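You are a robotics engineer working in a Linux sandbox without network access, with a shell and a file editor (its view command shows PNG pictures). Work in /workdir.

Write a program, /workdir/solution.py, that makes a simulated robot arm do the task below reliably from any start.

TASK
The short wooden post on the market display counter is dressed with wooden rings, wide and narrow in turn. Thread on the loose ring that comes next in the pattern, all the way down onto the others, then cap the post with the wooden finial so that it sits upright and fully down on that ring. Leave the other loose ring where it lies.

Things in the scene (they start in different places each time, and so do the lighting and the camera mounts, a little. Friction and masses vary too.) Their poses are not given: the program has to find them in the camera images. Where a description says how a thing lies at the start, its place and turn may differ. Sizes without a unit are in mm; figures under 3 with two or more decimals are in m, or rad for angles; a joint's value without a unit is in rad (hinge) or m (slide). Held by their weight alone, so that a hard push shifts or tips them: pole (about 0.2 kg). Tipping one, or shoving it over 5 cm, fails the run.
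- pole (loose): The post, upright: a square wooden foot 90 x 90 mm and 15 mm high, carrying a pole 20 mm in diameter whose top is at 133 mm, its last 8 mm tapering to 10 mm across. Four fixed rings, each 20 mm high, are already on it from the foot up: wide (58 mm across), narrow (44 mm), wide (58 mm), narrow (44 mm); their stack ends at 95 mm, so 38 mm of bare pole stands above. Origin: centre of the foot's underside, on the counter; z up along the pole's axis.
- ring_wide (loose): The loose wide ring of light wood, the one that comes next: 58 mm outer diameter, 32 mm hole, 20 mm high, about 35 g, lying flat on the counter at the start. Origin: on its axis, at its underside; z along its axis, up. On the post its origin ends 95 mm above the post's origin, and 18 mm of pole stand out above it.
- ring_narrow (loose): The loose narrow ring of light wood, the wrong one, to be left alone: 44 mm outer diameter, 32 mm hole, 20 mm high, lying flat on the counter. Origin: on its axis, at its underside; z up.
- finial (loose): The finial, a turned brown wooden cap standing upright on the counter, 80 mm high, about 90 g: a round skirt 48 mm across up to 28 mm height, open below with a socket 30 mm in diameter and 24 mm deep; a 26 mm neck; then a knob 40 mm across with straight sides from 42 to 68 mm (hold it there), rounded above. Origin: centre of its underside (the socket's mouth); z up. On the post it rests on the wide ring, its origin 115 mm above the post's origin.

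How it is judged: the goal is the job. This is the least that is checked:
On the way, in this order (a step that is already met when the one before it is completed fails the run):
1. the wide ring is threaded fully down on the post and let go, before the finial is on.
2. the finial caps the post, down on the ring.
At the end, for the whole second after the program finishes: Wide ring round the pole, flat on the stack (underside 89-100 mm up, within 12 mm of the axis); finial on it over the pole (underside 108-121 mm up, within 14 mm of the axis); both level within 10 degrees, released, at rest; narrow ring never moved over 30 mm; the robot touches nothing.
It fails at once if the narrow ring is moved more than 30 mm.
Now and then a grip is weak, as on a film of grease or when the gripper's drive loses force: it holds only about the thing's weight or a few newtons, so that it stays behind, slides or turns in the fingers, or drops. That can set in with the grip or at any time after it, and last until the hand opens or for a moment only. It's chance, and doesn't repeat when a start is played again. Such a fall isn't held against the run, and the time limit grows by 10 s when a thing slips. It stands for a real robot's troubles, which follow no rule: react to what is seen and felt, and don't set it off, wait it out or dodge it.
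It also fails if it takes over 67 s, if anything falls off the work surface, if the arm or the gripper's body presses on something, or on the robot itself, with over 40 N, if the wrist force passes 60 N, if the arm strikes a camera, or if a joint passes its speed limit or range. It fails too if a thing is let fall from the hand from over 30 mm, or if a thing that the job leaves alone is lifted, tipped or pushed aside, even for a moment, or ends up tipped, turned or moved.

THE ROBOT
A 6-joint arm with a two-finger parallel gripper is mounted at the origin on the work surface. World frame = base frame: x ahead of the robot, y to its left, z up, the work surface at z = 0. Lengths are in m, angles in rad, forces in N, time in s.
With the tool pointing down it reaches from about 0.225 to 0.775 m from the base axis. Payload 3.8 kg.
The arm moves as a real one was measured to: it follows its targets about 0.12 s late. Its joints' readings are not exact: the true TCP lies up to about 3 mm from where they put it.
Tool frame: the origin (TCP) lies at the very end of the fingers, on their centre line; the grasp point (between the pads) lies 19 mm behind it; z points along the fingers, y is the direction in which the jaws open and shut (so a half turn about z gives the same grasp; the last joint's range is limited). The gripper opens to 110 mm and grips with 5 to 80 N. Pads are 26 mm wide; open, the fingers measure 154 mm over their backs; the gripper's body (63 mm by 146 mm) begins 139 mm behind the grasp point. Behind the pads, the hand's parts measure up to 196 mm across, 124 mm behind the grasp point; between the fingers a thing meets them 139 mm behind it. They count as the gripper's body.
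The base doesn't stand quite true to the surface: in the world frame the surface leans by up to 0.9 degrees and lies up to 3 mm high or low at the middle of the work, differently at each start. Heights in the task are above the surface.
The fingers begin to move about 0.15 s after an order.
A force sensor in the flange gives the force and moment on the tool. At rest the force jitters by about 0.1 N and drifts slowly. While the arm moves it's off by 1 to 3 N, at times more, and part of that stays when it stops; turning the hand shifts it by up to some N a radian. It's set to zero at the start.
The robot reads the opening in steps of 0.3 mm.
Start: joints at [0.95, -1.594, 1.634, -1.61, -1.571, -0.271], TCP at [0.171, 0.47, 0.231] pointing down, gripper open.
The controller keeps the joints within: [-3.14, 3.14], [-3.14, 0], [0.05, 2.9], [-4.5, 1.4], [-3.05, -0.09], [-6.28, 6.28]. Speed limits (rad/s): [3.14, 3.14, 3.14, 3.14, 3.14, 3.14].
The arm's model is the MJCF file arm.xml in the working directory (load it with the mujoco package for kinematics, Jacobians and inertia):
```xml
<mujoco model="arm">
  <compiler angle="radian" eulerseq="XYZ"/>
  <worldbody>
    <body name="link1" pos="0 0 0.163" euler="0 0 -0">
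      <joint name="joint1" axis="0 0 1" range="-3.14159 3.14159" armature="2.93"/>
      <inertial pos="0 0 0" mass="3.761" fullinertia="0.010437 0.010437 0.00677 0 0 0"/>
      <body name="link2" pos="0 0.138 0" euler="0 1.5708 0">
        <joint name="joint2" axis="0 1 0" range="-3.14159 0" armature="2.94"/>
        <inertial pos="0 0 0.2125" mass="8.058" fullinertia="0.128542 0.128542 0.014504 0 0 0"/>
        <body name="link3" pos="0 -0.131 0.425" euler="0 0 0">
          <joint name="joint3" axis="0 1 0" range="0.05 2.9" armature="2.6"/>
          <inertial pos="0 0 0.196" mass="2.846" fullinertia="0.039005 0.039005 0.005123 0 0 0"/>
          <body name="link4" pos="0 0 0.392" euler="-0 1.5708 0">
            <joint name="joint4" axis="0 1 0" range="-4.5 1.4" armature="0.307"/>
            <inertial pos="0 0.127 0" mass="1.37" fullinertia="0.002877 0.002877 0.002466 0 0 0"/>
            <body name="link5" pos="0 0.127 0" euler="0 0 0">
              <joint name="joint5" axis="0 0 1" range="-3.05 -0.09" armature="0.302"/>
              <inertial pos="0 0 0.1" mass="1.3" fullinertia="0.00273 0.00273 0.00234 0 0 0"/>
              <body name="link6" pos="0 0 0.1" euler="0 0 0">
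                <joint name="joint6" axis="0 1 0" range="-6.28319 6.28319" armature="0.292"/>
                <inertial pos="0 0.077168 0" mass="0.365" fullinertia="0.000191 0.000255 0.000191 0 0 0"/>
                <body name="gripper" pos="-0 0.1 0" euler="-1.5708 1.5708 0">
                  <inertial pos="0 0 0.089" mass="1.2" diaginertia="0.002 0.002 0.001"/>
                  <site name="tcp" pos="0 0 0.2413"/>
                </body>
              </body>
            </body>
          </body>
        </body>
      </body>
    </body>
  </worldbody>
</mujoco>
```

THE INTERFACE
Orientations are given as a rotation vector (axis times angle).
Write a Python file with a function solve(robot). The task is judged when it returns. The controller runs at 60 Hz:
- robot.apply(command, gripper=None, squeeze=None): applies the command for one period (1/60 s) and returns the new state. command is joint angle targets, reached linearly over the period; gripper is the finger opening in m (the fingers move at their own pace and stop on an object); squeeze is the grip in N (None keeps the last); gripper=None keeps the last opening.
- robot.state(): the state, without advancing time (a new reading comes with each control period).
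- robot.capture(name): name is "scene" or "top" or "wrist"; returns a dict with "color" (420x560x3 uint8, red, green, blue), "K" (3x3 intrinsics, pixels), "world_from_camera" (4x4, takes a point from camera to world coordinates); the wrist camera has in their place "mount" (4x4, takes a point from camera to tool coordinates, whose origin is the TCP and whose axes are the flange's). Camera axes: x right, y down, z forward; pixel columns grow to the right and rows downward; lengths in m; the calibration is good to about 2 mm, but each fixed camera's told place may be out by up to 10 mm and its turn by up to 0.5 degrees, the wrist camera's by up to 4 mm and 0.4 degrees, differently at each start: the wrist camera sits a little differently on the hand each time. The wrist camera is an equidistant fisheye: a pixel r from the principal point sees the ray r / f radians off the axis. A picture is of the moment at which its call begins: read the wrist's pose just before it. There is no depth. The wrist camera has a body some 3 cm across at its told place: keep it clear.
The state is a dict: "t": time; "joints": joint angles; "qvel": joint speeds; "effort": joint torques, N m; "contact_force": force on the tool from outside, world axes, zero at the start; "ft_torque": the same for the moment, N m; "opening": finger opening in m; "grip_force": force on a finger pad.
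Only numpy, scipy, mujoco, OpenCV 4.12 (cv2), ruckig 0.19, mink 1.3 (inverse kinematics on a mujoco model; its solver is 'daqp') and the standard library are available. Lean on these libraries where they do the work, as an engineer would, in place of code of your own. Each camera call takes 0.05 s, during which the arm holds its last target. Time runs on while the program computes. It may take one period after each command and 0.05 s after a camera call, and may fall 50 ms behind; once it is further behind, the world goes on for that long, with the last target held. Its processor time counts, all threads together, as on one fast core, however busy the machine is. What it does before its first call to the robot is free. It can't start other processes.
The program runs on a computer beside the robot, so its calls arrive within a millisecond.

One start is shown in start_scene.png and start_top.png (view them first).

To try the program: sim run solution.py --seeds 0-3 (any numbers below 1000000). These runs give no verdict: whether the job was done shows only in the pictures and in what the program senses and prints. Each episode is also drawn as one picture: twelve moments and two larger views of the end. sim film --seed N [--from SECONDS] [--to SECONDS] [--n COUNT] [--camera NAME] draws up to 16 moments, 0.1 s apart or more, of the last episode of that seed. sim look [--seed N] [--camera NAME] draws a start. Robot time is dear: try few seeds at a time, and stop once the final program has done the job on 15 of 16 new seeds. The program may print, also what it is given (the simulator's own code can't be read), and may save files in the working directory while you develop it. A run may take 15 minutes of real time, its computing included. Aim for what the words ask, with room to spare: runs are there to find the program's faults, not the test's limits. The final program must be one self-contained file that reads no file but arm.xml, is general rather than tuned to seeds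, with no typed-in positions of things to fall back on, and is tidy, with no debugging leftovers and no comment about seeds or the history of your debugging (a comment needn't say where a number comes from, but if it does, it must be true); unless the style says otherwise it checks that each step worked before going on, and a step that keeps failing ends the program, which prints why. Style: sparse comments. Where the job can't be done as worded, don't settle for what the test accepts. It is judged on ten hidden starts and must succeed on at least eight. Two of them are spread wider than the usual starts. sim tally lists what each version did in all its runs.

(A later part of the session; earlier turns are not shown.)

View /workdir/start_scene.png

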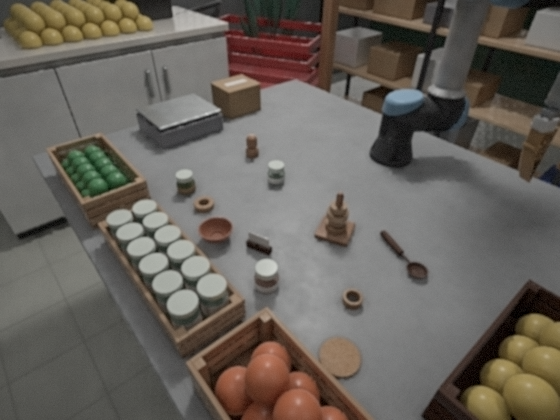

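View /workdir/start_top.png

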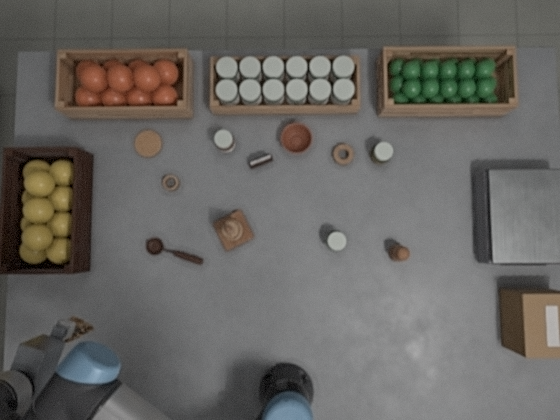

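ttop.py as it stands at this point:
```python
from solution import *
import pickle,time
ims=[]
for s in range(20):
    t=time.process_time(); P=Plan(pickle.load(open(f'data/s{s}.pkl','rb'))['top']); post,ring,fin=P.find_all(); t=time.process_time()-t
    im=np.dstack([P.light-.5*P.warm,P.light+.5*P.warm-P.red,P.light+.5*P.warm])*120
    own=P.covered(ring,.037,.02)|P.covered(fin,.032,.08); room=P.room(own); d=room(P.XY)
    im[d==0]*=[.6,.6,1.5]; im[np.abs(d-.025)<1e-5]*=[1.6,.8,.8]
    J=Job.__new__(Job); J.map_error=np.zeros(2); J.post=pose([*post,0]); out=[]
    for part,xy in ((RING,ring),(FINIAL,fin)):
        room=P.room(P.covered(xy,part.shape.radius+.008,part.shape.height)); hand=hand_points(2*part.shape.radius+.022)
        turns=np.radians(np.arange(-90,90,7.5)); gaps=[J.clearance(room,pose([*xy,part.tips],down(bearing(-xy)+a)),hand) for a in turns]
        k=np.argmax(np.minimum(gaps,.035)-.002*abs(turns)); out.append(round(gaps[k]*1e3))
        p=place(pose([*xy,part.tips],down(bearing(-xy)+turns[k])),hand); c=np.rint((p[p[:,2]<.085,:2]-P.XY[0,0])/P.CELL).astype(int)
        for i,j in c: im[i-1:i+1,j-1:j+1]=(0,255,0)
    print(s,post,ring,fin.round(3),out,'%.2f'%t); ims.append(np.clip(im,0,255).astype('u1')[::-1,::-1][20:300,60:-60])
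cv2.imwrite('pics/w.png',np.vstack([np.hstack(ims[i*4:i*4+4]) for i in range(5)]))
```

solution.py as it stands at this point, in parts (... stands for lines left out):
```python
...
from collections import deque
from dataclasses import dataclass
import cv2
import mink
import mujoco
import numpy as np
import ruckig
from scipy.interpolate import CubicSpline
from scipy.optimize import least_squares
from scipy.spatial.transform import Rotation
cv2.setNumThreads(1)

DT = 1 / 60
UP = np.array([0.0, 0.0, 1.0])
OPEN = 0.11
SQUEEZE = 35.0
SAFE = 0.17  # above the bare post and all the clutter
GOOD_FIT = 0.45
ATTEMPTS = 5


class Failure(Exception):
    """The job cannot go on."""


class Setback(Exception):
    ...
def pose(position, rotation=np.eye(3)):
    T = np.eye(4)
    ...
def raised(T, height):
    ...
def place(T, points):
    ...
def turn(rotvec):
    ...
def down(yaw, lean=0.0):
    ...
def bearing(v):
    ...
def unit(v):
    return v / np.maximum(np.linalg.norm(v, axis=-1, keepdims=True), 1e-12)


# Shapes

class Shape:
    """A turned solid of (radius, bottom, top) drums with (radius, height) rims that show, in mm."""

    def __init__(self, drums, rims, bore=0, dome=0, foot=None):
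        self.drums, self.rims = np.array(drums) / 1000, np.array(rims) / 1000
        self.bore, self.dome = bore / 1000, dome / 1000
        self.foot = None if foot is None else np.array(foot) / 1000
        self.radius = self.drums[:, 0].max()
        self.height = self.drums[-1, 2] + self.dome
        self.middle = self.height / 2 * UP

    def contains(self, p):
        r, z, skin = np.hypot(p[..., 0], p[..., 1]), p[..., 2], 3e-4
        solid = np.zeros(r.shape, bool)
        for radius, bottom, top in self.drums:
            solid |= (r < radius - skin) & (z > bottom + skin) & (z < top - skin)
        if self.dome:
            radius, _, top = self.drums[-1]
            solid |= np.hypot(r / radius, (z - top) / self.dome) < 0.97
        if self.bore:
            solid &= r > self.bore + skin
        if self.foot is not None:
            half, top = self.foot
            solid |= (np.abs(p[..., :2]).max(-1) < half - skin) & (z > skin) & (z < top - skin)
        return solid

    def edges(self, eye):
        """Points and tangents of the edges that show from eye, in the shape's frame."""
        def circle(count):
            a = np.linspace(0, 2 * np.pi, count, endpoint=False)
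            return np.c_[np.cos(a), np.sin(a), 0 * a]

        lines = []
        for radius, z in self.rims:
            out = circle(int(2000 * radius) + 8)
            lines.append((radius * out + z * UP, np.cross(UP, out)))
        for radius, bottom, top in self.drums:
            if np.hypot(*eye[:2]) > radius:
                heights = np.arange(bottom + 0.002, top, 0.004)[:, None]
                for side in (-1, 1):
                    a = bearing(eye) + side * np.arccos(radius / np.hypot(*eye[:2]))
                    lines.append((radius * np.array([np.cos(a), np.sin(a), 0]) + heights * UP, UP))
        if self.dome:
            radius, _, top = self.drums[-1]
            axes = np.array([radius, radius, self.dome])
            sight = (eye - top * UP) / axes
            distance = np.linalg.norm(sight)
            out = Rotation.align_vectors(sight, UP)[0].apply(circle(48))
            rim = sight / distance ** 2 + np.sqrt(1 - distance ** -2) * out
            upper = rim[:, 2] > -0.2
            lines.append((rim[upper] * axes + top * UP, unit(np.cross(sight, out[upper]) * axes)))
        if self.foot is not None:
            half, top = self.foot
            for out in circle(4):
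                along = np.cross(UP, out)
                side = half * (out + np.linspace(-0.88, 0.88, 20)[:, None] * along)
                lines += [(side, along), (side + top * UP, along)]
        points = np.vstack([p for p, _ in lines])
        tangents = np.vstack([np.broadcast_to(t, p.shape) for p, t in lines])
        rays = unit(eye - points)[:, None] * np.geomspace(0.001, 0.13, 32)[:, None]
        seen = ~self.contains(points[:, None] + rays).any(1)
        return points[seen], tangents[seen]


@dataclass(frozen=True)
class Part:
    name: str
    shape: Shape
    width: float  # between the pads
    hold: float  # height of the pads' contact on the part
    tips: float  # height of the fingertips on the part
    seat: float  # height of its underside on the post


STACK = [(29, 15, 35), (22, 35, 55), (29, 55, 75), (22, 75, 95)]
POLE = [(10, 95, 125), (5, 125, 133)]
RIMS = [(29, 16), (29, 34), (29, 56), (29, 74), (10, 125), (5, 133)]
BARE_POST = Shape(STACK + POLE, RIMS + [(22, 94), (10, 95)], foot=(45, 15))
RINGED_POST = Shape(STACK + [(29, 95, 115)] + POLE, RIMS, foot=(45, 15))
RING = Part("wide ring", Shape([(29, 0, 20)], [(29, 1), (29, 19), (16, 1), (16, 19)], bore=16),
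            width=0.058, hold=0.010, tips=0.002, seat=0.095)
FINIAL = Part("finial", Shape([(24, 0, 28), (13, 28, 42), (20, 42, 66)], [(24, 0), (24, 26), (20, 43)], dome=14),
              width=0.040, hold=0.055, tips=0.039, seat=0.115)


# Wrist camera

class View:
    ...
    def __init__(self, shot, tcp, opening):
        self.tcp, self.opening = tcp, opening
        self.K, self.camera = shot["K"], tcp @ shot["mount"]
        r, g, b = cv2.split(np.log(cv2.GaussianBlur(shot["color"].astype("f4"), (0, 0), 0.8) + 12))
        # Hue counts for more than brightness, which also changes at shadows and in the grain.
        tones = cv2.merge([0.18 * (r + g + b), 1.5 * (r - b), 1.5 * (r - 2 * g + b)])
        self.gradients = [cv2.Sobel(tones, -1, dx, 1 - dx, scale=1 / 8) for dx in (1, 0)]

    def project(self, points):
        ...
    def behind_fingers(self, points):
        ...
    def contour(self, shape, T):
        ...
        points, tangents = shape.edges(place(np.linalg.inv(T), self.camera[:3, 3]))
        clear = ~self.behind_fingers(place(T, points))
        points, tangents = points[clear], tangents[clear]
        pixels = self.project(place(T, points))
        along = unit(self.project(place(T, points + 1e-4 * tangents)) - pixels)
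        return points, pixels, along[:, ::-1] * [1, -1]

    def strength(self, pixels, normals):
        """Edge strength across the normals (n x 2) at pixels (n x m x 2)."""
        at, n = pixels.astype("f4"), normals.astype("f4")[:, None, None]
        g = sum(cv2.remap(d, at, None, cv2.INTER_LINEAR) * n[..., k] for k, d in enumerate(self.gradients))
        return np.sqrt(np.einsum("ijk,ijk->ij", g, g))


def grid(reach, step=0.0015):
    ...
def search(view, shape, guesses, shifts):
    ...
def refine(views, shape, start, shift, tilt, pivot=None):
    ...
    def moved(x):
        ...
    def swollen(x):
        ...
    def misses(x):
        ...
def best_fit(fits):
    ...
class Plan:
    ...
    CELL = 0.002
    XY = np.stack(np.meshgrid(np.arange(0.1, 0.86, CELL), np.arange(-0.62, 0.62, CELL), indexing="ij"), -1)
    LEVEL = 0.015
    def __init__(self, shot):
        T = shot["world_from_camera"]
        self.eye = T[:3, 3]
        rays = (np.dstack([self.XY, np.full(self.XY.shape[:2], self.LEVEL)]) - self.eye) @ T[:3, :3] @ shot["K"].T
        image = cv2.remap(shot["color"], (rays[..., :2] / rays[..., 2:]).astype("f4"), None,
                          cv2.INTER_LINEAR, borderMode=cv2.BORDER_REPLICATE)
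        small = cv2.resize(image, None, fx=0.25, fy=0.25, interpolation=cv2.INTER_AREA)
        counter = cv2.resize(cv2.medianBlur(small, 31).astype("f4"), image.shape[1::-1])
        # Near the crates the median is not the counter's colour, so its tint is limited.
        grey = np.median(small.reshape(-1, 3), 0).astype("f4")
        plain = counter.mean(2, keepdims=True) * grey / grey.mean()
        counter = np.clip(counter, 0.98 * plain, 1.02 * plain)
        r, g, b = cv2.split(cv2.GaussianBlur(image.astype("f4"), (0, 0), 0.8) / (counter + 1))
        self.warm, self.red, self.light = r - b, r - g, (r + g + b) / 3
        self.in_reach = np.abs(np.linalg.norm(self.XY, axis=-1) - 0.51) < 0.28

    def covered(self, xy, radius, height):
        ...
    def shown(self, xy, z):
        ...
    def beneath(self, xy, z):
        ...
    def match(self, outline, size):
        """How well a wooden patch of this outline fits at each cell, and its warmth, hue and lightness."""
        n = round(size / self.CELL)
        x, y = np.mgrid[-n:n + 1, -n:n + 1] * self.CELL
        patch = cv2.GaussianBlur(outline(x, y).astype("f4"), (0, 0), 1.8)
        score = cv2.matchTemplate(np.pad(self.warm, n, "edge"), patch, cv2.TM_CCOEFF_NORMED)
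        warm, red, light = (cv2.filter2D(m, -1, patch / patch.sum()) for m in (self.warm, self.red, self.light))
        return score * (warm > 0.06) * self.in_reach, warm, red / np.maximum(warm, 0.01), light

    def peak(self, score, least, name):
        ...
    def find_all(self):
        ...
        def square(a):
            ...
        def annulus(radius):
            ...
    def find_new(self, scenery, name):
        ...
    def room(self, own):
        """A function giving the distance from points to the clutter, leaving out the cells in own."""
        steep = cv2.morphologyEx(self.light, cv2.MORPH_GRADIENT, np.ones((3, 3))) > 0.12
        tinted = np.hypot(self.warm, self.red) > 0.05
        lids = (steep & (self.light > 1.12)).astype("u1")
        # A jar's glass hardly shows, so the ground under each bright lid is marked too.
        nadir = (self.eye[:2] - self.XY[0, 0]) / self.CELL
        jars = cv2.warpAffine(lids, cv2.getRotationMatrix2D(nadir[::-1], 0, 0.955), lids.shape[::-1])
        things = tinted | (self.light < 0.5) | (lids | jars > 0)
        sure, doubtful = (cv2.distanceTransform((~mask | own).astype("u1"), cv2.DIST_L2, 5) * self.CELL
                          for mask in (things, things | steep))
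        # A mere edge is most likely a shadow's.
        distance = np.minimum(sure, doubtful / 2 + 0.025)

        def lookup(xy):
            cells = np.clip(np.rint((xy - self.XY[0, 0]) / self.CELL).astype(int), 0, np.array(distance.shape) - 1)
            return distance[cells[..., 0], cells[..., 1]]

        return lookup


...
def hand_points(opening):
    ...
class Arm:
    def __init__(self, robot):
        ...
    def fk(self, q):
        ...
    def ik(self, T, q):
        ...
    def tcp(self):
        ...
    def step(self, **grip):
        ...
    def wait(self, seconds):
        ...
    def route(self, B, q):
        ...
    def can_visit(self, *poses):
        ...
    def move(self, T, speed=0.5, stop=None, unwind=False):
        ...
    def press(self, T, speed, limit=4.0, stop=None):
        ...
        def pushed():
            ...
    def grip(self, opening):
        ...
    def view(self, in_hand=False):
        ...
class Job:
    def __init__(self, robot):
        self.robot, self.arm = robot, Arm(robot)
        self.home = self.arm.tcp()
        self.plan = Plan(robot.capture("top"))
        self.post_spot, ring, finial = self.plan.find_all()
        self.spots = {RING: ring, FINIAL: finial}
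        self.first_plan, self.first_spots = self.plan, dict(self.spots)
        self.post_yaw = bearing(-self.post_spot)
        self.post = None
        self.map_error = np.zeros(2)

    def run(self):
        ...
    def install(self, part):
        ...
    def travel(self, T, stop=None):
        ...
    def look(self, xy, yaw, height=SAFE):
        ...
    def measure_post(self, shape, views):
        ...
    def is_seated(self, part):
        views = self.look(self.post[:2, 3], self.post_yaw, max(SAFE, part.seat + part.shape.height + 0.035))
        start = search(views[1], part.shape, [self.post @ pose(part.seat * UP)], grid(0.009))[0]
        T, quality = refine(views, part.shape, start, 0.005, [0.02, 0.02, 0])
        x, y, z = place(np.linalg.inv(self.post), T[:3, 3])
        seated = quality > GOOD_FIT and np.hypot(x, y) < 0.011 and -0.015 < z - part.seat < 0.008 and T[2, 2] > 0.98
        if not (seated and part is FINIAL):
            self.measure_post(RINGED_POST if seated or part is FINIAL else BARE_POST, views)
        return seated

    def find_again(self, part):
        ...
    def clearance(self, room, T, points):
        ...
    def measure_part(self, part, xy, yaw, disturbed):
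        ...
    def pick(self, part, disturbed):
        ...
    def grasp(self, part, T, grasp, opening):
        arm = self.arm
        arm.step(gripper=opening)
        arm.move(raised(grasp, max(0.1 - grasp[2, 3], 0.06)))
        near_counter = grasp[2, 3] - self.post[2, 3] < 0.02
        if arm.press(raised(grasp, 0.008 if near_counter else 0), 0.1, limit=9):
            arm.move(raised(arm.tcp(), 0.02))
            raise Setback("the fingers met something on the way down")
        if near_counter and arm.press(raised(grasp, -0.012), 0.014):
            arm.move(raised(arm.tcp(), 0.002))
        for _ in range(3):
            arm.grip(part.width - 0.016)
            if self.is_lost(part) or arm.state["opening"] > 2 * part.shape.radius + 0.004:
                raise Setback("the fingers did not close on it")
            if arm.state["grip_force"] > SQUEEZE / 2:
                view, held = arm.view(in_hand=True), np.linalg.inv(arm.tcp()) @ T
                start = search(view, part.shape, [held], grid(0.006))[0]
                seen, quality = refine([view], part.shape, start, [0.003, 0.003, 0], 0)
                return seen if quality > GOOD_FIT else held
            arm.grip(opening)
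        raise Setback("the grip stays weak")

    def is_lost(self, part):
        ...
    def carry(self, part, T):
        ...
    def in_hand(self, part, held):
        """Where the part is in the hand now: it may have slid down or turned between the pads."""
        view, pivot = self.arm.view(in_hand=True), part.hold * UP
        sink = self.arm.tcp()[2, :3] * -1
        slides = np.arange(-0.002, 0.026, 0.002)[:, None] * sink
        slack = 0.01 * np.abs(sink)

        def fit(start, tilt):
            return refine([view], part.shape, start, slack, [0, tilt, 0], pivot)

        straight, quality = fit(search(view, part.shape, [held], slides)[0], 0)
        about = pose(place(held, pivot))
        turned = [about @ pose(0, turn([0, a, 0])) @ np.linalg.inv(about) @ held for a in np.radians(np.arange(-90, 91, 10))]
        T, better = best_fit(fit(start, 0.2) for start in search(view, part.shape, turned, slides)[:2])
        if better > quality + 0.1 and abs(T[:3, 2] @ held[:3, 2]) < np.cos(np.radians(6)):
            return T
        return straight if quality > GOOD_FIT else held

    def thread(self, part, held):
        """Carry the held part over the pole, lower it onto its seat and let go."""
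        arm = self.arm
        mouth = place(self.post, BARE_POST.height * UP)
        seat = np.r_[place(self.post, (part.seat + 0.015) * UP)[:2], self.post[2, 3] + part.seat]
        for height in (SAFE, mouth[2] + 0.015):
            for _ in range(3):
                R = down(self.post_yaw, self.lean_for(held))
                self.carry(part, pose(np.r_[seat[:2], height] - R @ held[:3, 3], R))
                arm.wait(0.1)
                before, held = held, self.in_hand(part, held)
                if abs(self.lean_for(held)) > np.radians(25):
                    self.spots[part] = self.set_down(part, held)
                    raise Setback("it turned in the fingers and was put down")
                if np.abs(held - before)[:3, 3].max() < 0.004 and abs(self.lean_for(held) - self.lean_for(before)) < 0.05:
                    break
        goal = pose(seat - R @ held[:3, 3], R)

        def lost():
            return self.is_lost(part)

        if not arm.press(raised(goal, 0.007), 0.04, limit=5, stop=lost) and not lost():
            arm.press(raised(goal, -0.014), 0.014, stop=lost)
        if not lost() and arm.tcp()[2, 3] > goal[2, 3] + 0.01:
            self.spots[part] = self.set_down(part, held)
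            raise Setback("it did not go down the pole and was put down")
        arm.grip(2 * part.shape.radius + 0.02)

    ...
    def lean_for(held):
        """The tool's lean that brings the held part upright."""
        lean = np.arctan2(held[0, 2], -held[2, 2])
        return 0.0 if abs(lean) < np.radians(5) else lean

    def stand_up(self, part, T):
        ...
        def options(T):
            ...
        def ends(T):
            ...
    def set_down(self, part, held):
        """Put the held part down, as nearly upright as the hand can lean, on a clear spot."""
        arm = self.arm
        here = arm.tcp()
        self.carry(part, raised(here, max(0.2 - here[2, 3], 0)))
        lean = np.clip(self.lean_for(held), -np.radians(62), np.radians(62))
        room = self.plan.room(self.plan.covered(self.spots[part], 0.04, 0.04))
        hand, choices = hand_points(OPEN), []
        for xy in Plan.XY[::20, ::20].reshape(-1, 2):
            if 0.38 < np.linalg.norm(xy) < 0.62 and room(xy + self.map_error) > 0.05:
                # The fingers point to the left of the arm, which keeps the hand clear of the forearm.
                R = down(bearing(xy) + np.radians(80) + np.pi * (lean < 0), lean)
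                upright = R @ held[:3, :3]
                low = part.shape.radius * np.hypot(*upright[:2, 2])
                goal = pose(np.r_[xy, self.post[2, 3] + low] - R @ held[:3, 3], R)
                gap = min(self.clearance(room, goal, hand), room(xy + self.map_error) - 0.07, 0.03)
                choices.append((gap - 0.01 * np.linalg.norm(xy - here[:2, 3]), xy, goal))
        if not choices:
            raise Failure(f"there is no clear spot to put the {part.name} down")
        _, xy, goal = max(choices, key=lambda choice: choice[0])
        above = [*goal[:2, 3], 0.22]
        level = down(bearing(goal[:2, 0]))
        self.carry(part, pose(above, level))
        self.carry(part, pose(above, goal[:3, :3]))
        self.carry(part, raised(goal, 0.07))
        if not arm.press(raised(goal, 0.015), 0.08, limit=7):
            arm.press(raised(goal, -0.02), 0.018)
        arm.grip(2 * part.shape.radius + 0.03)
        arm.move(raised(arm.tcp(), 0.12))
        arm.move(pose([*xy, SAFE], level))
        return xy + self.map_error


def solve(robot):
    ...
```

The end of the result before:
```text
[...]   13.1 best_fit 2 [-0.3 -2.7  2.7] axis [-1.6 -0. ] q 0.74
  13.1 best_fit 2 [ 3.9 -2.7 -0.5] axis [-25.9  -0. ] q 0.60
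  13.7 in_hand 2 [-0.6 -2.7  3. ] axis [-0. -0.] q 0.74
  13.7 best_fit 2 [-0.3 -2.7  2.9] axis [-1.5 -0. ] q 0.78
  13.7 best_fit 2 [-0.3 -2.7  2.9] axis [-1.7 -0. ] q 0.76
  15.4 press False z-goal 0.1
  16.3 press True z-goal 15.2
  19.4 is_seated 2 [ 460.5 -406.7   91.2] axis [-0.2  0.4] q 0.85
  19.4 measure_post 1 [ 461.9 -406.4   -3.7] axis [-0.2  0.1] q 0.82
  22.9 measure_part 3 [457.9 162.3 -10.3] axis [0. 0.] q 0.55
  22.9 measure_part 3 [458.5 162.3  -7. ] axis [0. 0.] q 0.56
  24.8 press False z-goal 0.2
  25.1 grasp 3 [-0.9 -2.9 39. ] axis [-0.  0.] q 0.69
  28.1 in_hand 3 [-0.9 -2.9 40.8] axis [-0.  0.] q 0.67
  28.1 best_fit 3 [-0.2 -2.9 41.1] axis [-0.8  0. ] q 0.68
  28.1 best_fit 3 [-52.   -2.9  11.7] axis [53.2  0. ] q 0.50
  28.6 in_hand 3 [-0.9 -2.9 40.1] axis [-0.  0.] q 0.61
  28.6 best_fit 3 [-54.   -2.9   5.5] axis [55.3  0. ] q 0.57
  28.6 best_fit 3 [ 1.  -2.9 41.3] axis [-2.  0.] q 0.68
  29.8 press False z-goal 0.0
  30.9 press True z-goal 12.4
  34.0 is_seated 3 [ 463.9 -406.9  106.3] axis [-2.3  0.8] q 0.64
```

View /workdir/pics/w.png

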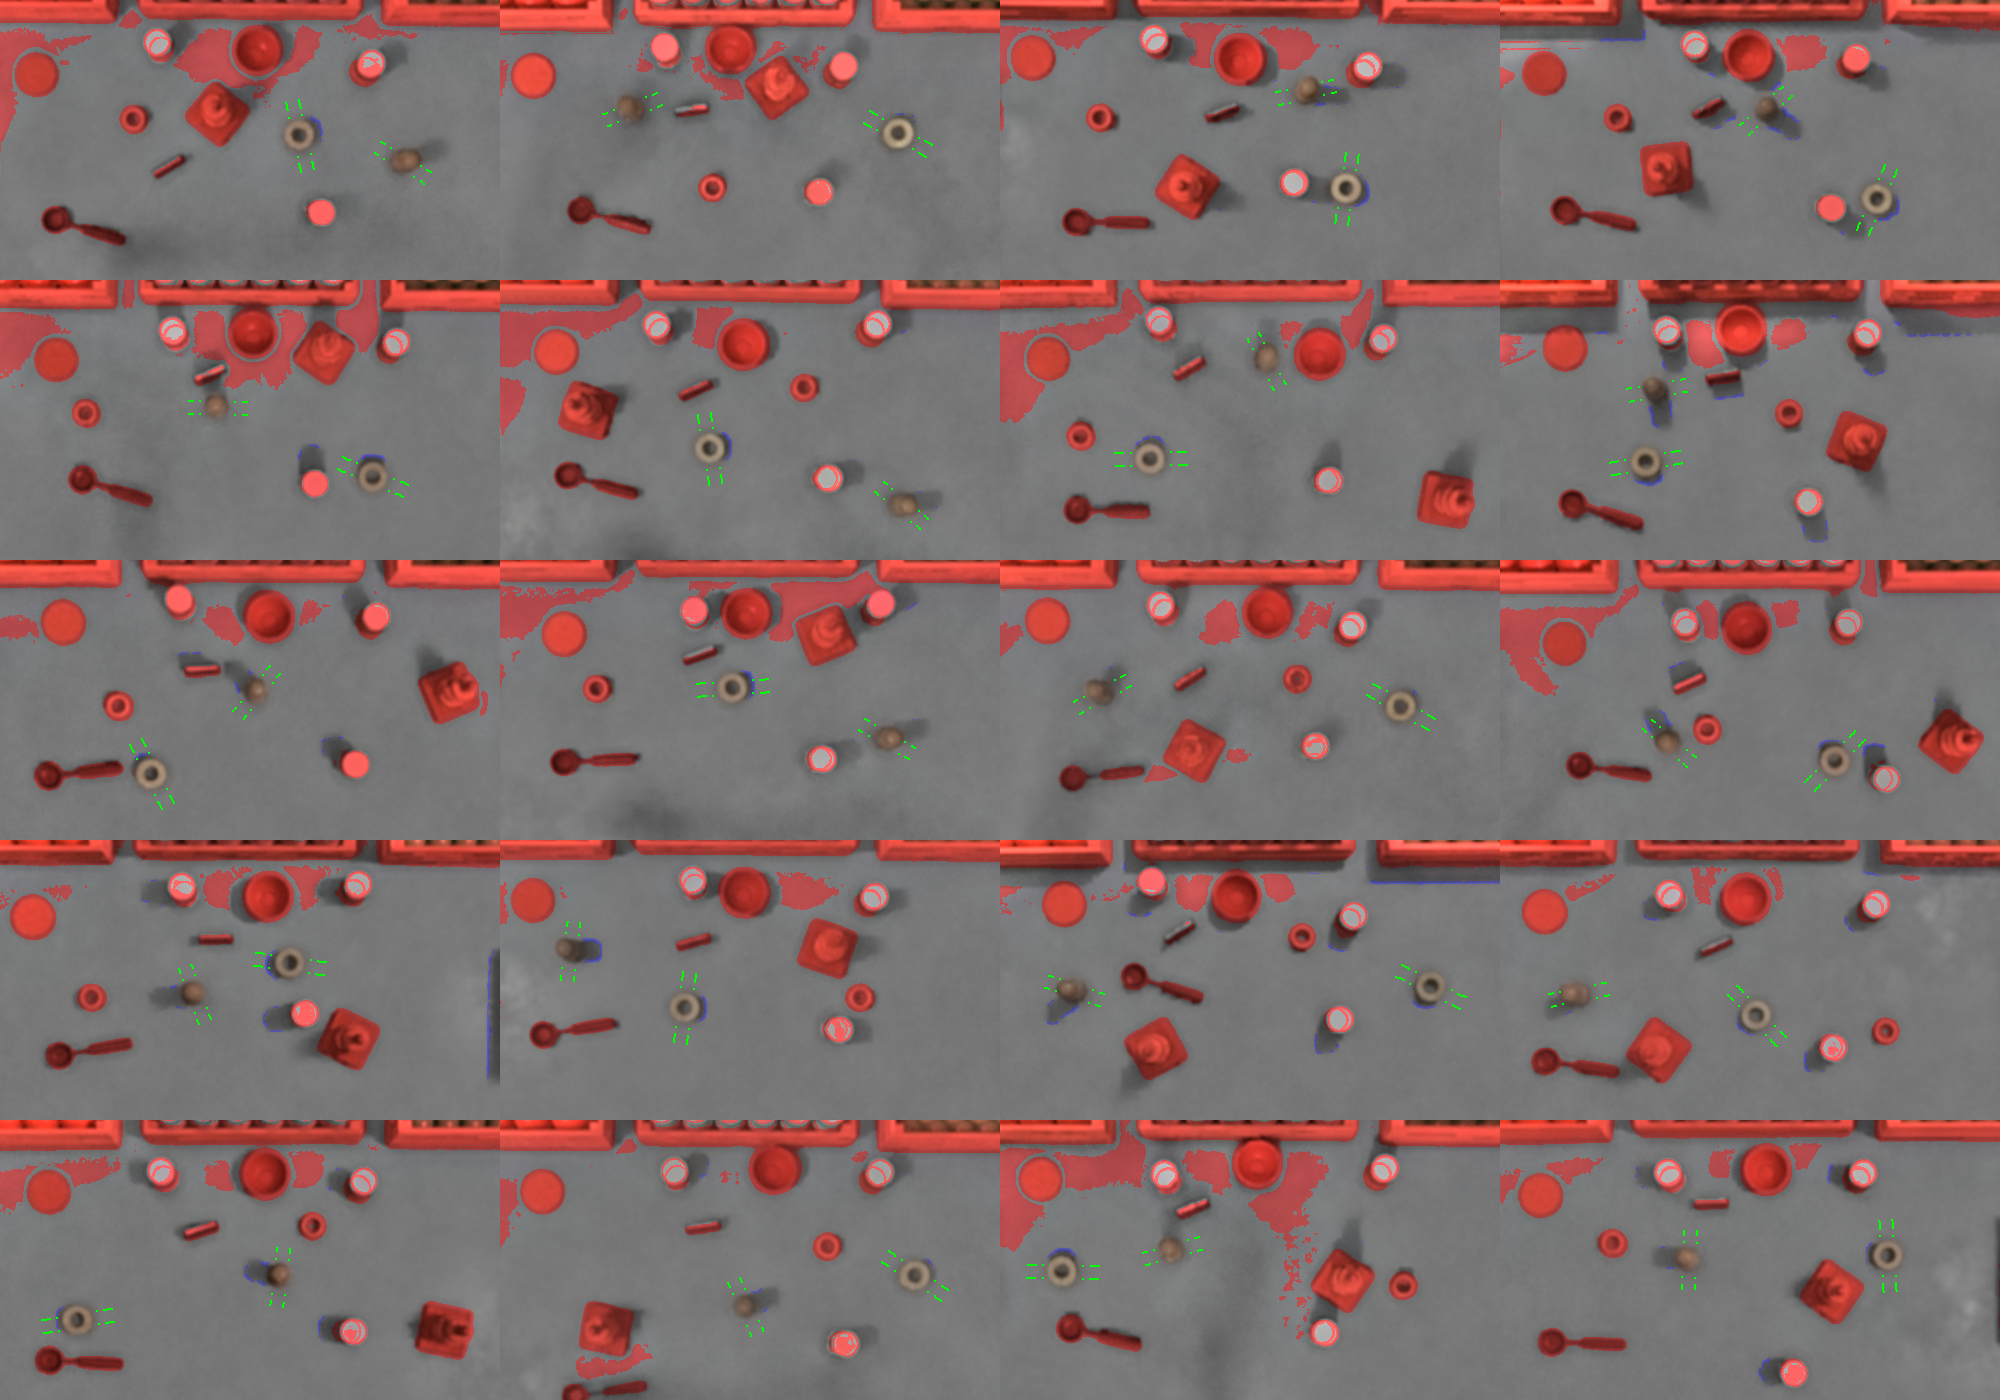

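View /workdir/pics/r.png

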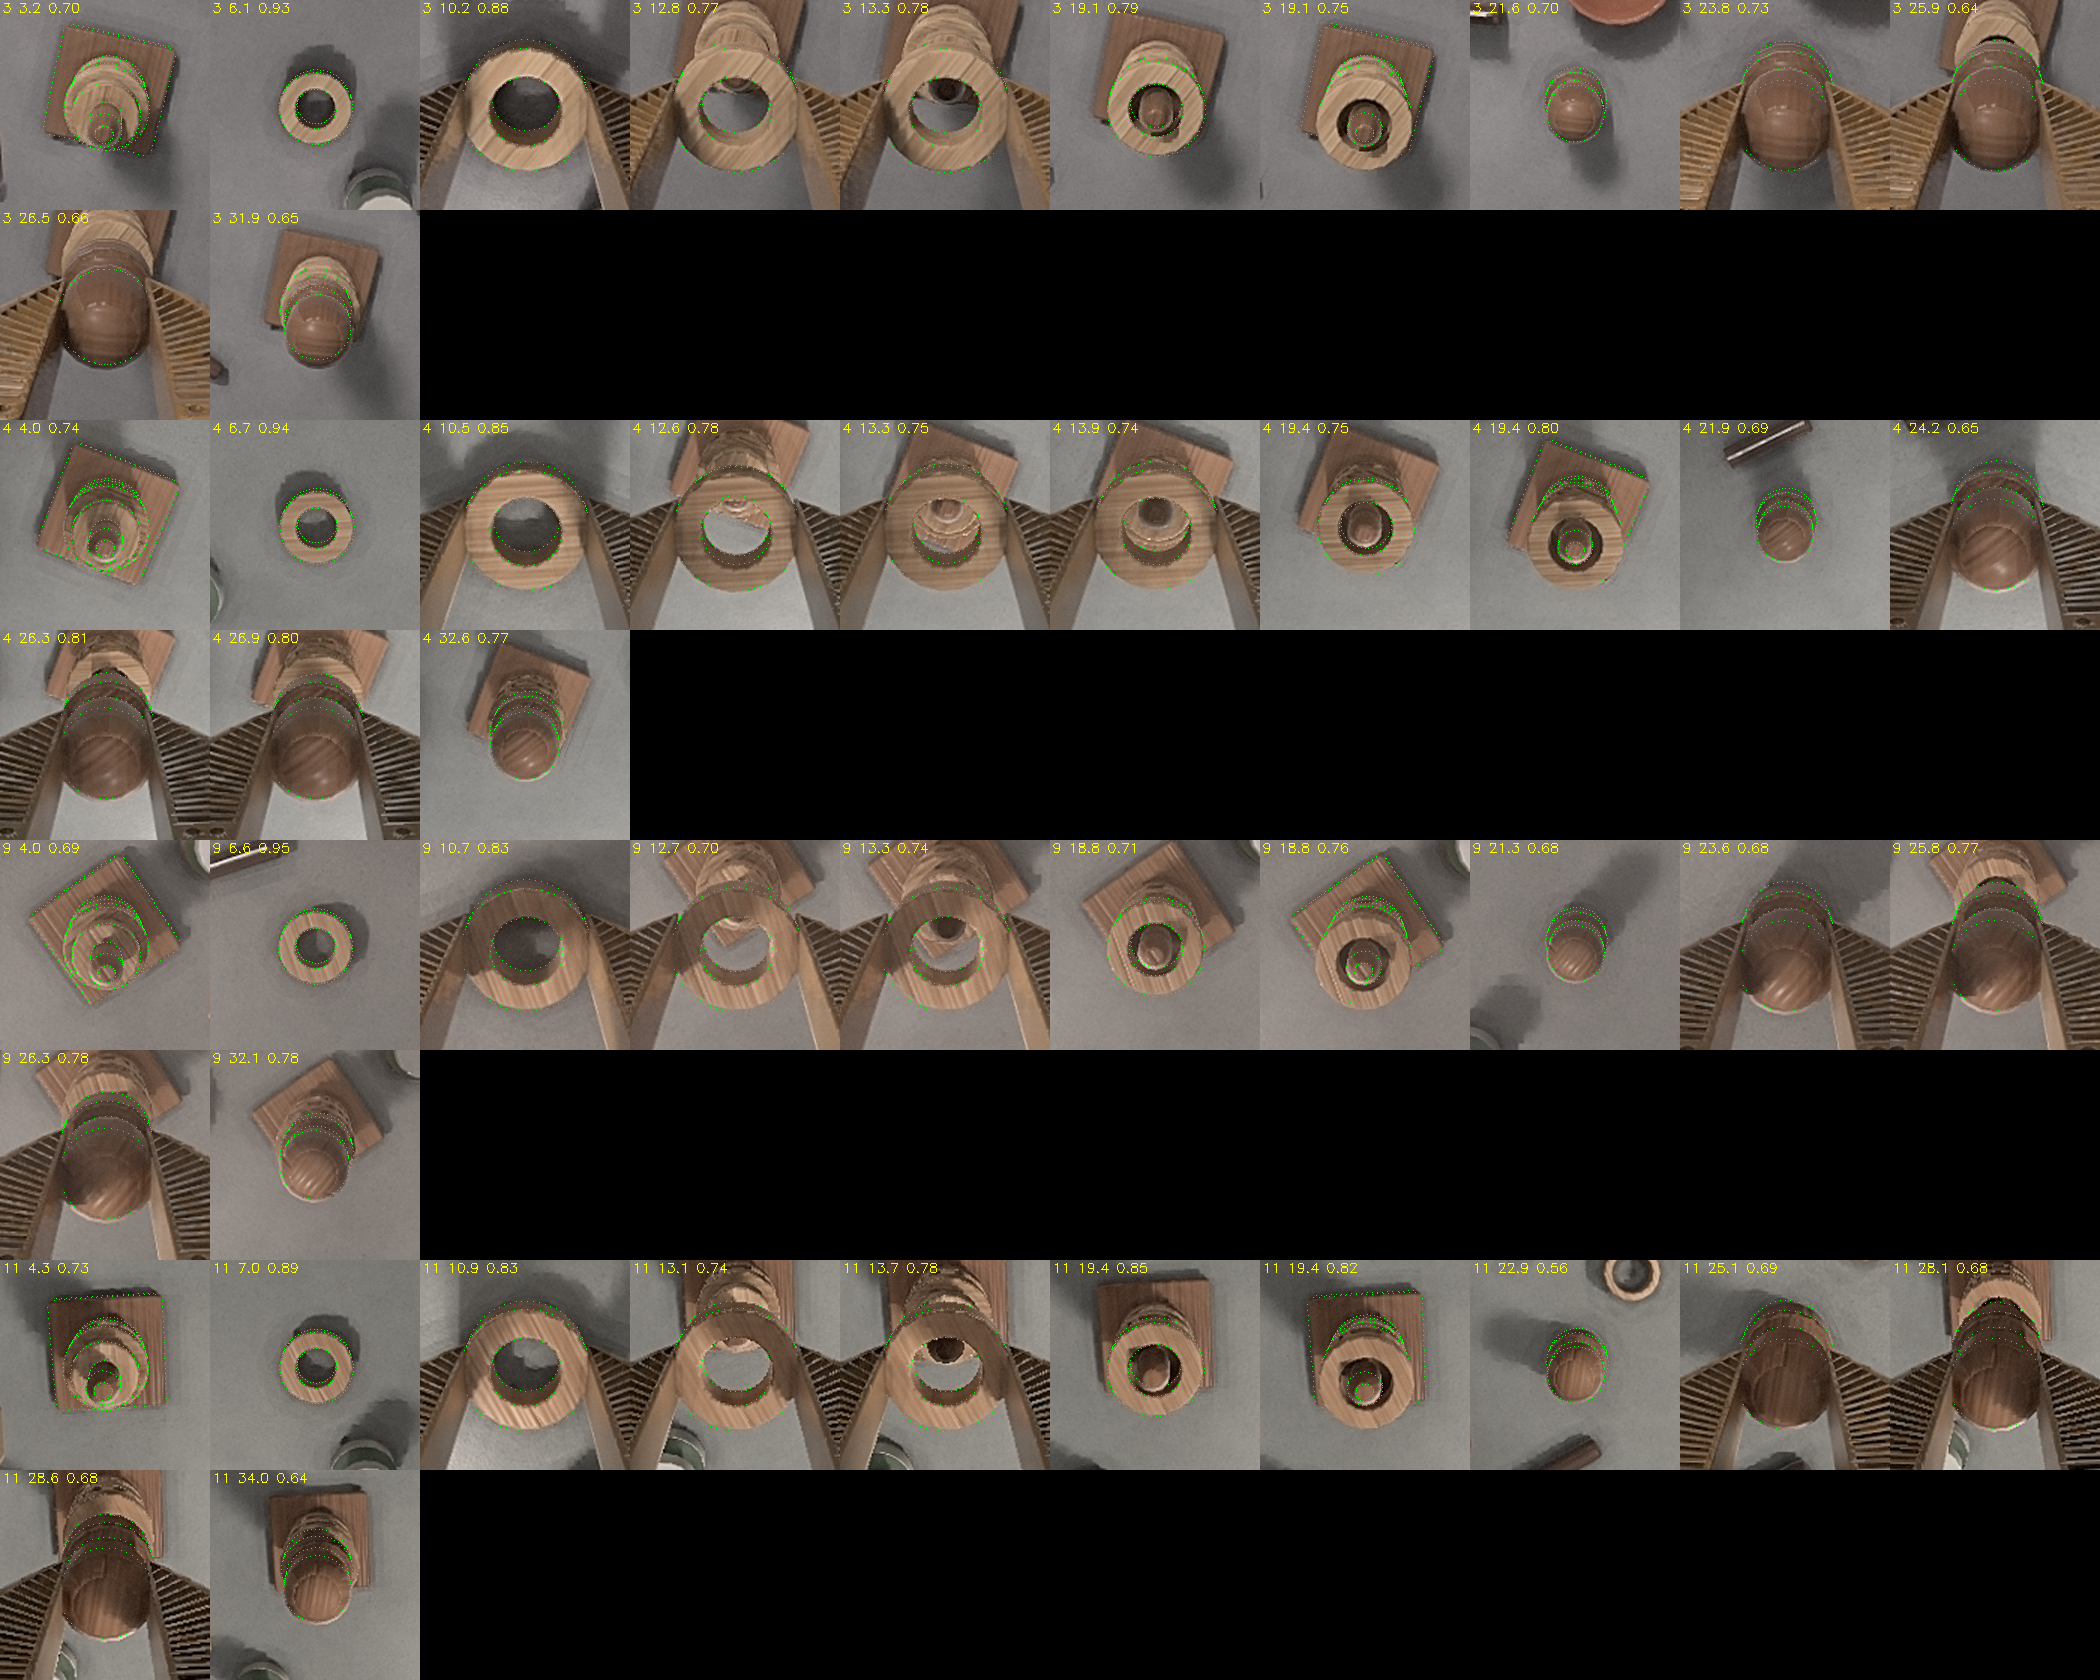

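```bash
cd /workdir; cat > tg.py <<'E'
from solution import *
import pickle,sys
np.set_printoptions(precision=1,suppress=True)
SH=[BARE_POST,RINGED_POST,RING.shape,FINIAL.shape]
def grain(c):
    g=np.log(cv2.cvtColor(c,cv2.COLOR_RGB2GRAY).astype('f4')+12); return np.clip(cv2.GaussianBlur(g,(0,0),.8)-cv2.GaussianBlur(g,(0,0),2.5),-.03,.03)
for s in sys.argv[1:]:
    fits=pickle.load(open(f'data/d{s}.pkl','rb'))[0]; print(s)
    for n,t,vs,i,T,q in fits:
        if n=='grasp':
            v=View(*vs[0]); sh=SH[i]; ref=grain(vs[0][0]['color'])
            p=np.stack(np.meshgrid(*[np.arange(-.03,.03,.0004)]*2,[.019 if i==2 else .068]),-1).reshape(-1,3); r=np.hypot(p[:,0],p[:,1])
            p=p[(r<.027)&(r>.018)&(abs(p[:,1])<.022)] if i==2 else p[r<.017]
            px=np.unique(np.rint(v.project(place(T,p))).astype(int),axis=0)
        if n=='in_hand':
            g=grain(vs[0][0]['color']); print('  ',i,len(px),' '.join('%.2f'%np.corrcoef(ref[px[:,1],px[:,0]],g[px[:,1]+d,px[:,0]])[0,1] for d in range(-5,6)))
    P=[f for f in fits if f[0]=='measure_post'][-1][4]
    for lab,f in (('bare',fits[0]),('ringed',[f for f in fits if f[0]=='is_seated'][0]),('capped',fits[-1])):
        V=[View(*x) for x in f[2]]; o=''
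        for part in (RING,FINIAL):
            T,q=refine(V,part.shape,search(V[1],part.shape,[P@pose(part.seat*UP)],grid(.009))[0],.005,[.02,.02,0]); o+=f' | {part.name} {(place(np.linalg.inv(P),T[:3,3])-part.seat*UP)*1e3} {q:.2f}'
        print('  ',lab,o)
E
python tg.py 3 4 9 11
```

```text
3
   2 2395 0.17 0.44 0.62 0.64 0.49 0.27 0.06 -0.05 -0.07 -0.00 0.07
   2 2395 0.18 0.45 0.63 0.65 0.50 0.28 0.08 -0.03 -0.04 0.01 0.07
   3 2159 0.17 0.08 0.14 0.38 0.70 0.85 0.62 0.28 0.05 0.02 0.08
   3 2159 0.17 0.10 0.15 0.37 0.69 0.85 0.63 0.29 0.07 0.04 0.10
   bare  | wide ring [-0.1  9.5  2.6] 0.43 | finial [ 7.1  6.1 -7.8] 0.35
   ringed  | wide ring [-0.2  0.3  2. ] 0.80 | finial [ 5.2 -8.5  0.7] 0.41
   capped  | wide ring [-7.8 -3.8 13.6] 0.41 | finial [ 4.3  5.2 -9.7] 0.65
4
   2 2299 -0.24 -0.24 -0.22 -0.01 0.46 0.75 0.40 -0.00 -0.11 -0.02 0.05
   2 2299 -0.23 -0.22 -0.16 0.09 0.56 0.80 0.41 0.01 -0.10 -0.04 -0.01
   2 2299 -0.22 -0.21 -0.14 0.11 0.58 0.81 0.42 -0.01 -0.15 -0.10 -0.05
   3 2155 -0.10 -0.13 0.02 0.32 0.68 0.90 0.70 0.35 0.04 -0.11 -0.10
   3 2155 -0.12 -0.15 0.00 0.31 0.68 0.90 0.69 0.34 0.04 -0.11 -0.09
   bare  | wide ring [7.9 3.7 6.9] 0.38 | finial [-3.3 -8.3  4.1] 0.29
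   ringed  | wide ring [-1.2  2.7 -0.1] 0.76 | finial [15.  -1.5 -1.5] 0.33
   capped  | wide ring [-0.   7.8  8.7] 0.42 | finial [-0.2 -0.7 -0.5] 0.77
9
   2 2364 -0.01 0.12 0.29 0.50 0.66 0.73 0.67 0.50 0.29 0.12 0.01
   2 2364 0.00 0.13 0.30 0.51 0.69 0.77 0.71 0.53 0.30 0.10 -0.03
   3 2145 -0.28 -0.22 0.01 0.33 0.63 0.75 0.58 0.28 -0.00 -0.19 -0.22
   3 2145 -0.30 -0.23 0.01 0.33 0.63 0.76 0.59 0.30 0.02 -0.17 -0.22
   bare  | wide ring [-3.2 -4.9 -3.1] 0.40 | finial [ 3.7 -6.8  1.3] 0.33
   ringed  | wide ring [-0.6  0.7  0.2] 0.70 | finial [-6.4 -3.6 -4. ] 0.32
   capped  | wide ring [-8.4  3.9  2.4] 0.42 | finial [-0.1 -1.5  0.8] 0.78
11
   2 2325 0.16 0.26 0.28 0.20 0.05 -0.11 -0.23 -0.26 -0.18 -0.04 0.07
   2 2325 0.15 0.26 0.30 0.23 0.09 -0.07 -0.18 -0.23 -0.18 -0.07 0.04
   3 2172 0.27 0.31 0.39 0.51 0.66 0.74 0.69 0.57 0.46 0.38 0.30
   3 2172 0.28 0.33 0.40 0.52 0.66 0.74 0.69 0.58 0.45 0.36 0.28
   bare  | wide ring [ 3.  -9.5 -3.3] 0.42 | finial [ -2.1 -14.8   2.8] 0.45
   ringed  | wide ring [-1.   0.4  0.1] 0.81 | finial [ 9.1 -2.3 -1.6] 0.40
   capped  | wide ring [ 6.3  7.7 -7.5] 0.47 | finial [ 1.  -2.4 -5. ] 0.64
```

```bash
cd /workdir; python - <<'E'
s=open('solution.py').read()
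def rep(a,b,n=1):
    global s
    assert s.count(a)>=1,a
    s=s.replace(a,b)
a=s.index("        counter = cv2.resize"); b=s.index("        self.warm, self.red")
s=s[:a]+'''        grey = np.median(small.reshape(-1, 3), 0).astype("f4")
        brightness = cv2.resize(cv2.medianBlur(small, 31).mean(2, dtype="f4"), image.shape[1::-1])
        counter = (brightness[..., None] + 1) * grey / grey.mean()
        r, g, b = cv2.split(cv2.GaussianBlur(image.astype("f4"), (0, 0), 0.8) / counter)
'''+s[b:]
rep("np.hypot(self.warm, self.red) > 0.05","(self.warm > 0.06) | (np.abs(self.red) > 0.06)")
rep("GOOD_FIT = 0.45\n","GOOD_FIT = 0.45  # share of a shape's edges found\nSURE_FIT = 0.53  # the same on the post, whose own rims can pass for some\n")
rep("seated = quality > GOOD_FIT and np.hypot(x, y) < 0.011 and -0.015 < z - part.seat < 0.008 and T[2, 2] > 0.98","seated = quality > SURE_FIT and np.hypot(x, y) < 0.011 and -0.018 < z - part.seat < 0.008 and T[2, 2] > 0.98")
rep("    seat: float  # height of its underside on the post\n","    seat: float  # height of its underside on the post\n    play: float  # the tilt it can be threaded with\n")
rep("seat=0.095)","seat=0.095, play=np.radians(12))");rep("seat=0.115)","seat=0.115, play=np.radians(4))")
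rep('''dx in (1, 0)]
''','''dx in (1, 0)]
        self.grain = np.clip(g - cv2.GaussianBlur(g, (0, 0), 2.4), -0.03, 0.03)
''')
rep('''    def strength(self''','''    def likeness(self, other, shape, T):
        """The correlation between two views' wood grain on the shape's upper side."""
        radius, _, top = shape.drums[-1]
        points = grid(radius, 0.0007) + top * UP
        r = np.linalg.norm(points[:, :2], axis=1)
        points = place(T, points[(r < radius - 0.003) & (r > 1.15 * shape.bore)])
        at = self.project(points[~self.behind_fingers(points)])[None].astype("f4")
        return np.corrcoef([cv2.remap(v.grain, at, None, cv2.INTER_LINEAR)[0] for v in (self, other)])[0, 1]

    def strength(self''')
rep('''                return seen if quality > GOOD_FIT else held
''','''                self.last_view = view
                return seen if quality > GOOD_FIT else held
''')
rep("        self.post = None\n","        self.post = self.last_view = None\n")
a=s.index("        view, pivot = self.arm.view(in_hand"); b=s.index("    def thread")
s=s[:a]+'''        view, pivot = self.arm.view(in_hand=True), part.hold * UP
        if view.likeness(self.last_view, part.shape, held) > 0.6:
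            return held
        self.last_view = view
        sink = -self.arm.tcp()[2, :3]
        slides = np.arange(-0.002, 0.026, 0.002)[:, None] * sink

        def fit(start, tilt):
            return refine([view], part.shape, start, 0.01 * np.abs(sink), [0, tilt, 0], pivot)

        slid, quality = fit(search(view, part.shape, [held], slides)[0], 0)
        about = pose(place(held, pivot))
        guesses = [about @ pose(0, turn([0, a, 0])) @ np.linalg.inv(about) @ held
                   for a in np.radians(np.arange(-90, 91, 6))]
        turned, better = best_fit(fit(start, 0.2) for start in search(view, part.shape, guesses, slides)[:3])
        if better > quality + 0.1 and abs(turned[:3, 2] @ held[:3, 2]) < np.cos(part.play):
            return turned
        return slid if quality > GOOD_FIT else held

'''+s[b:]
rep("self.spots[part] = self.set_down(part, held)","self.set_down(part, held)")
rep("raised(goal, 0.007), 0.04","raised(goal, 0.009), 0.04")
rep("arm.tcp()[2, 3] > goal[2, 3] + 0.01:","arm.tcp()[2, 3] - goal[2, 3] > (mouth[2] - seat[2]) / 2:")
rep("        return xy + self.map_error\n","        return xy\n")
rep('''        lean = np.arctan2(held[0, 2], -held[2, 2])
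        return 0.0 if abs(lean) < np.radians(5) else lean
''','''        return np.arctan2(held[0, 2], -held[2, 2])
''')
open('solution.py','w').write(s)
E
python - <<'E'
from solution import *
# lean_for sign check
for a in (.3,-.5):
    held=pose(0,turn([0,a,0])@np.diag([1.,-1,-1])); l=Job.lean_for(held); print((down(.7,l)@held[:3,:3])[:,2].round(3), down(0,.5)[:,2].round(2))
E
python ttop.py | tail -3
```

```text
[0. 0. 1.] [ 0.48  0.   -0.88]
[-0. -0.  1.] [ 0.48  0.   -0.88]
17 [0.4   0.286] [ 0.508 -0.33 ] [0.445 0.01 ] [39, 34] 0.32
18 [ 0.496 -0.186] [0.518 0.374] [0.557 0.155] [34, 44] 0.32
19 [ 0.476 -0.166] [ 0.548 -0.276] [0.54  0.121] [35, 36] 0.32
```

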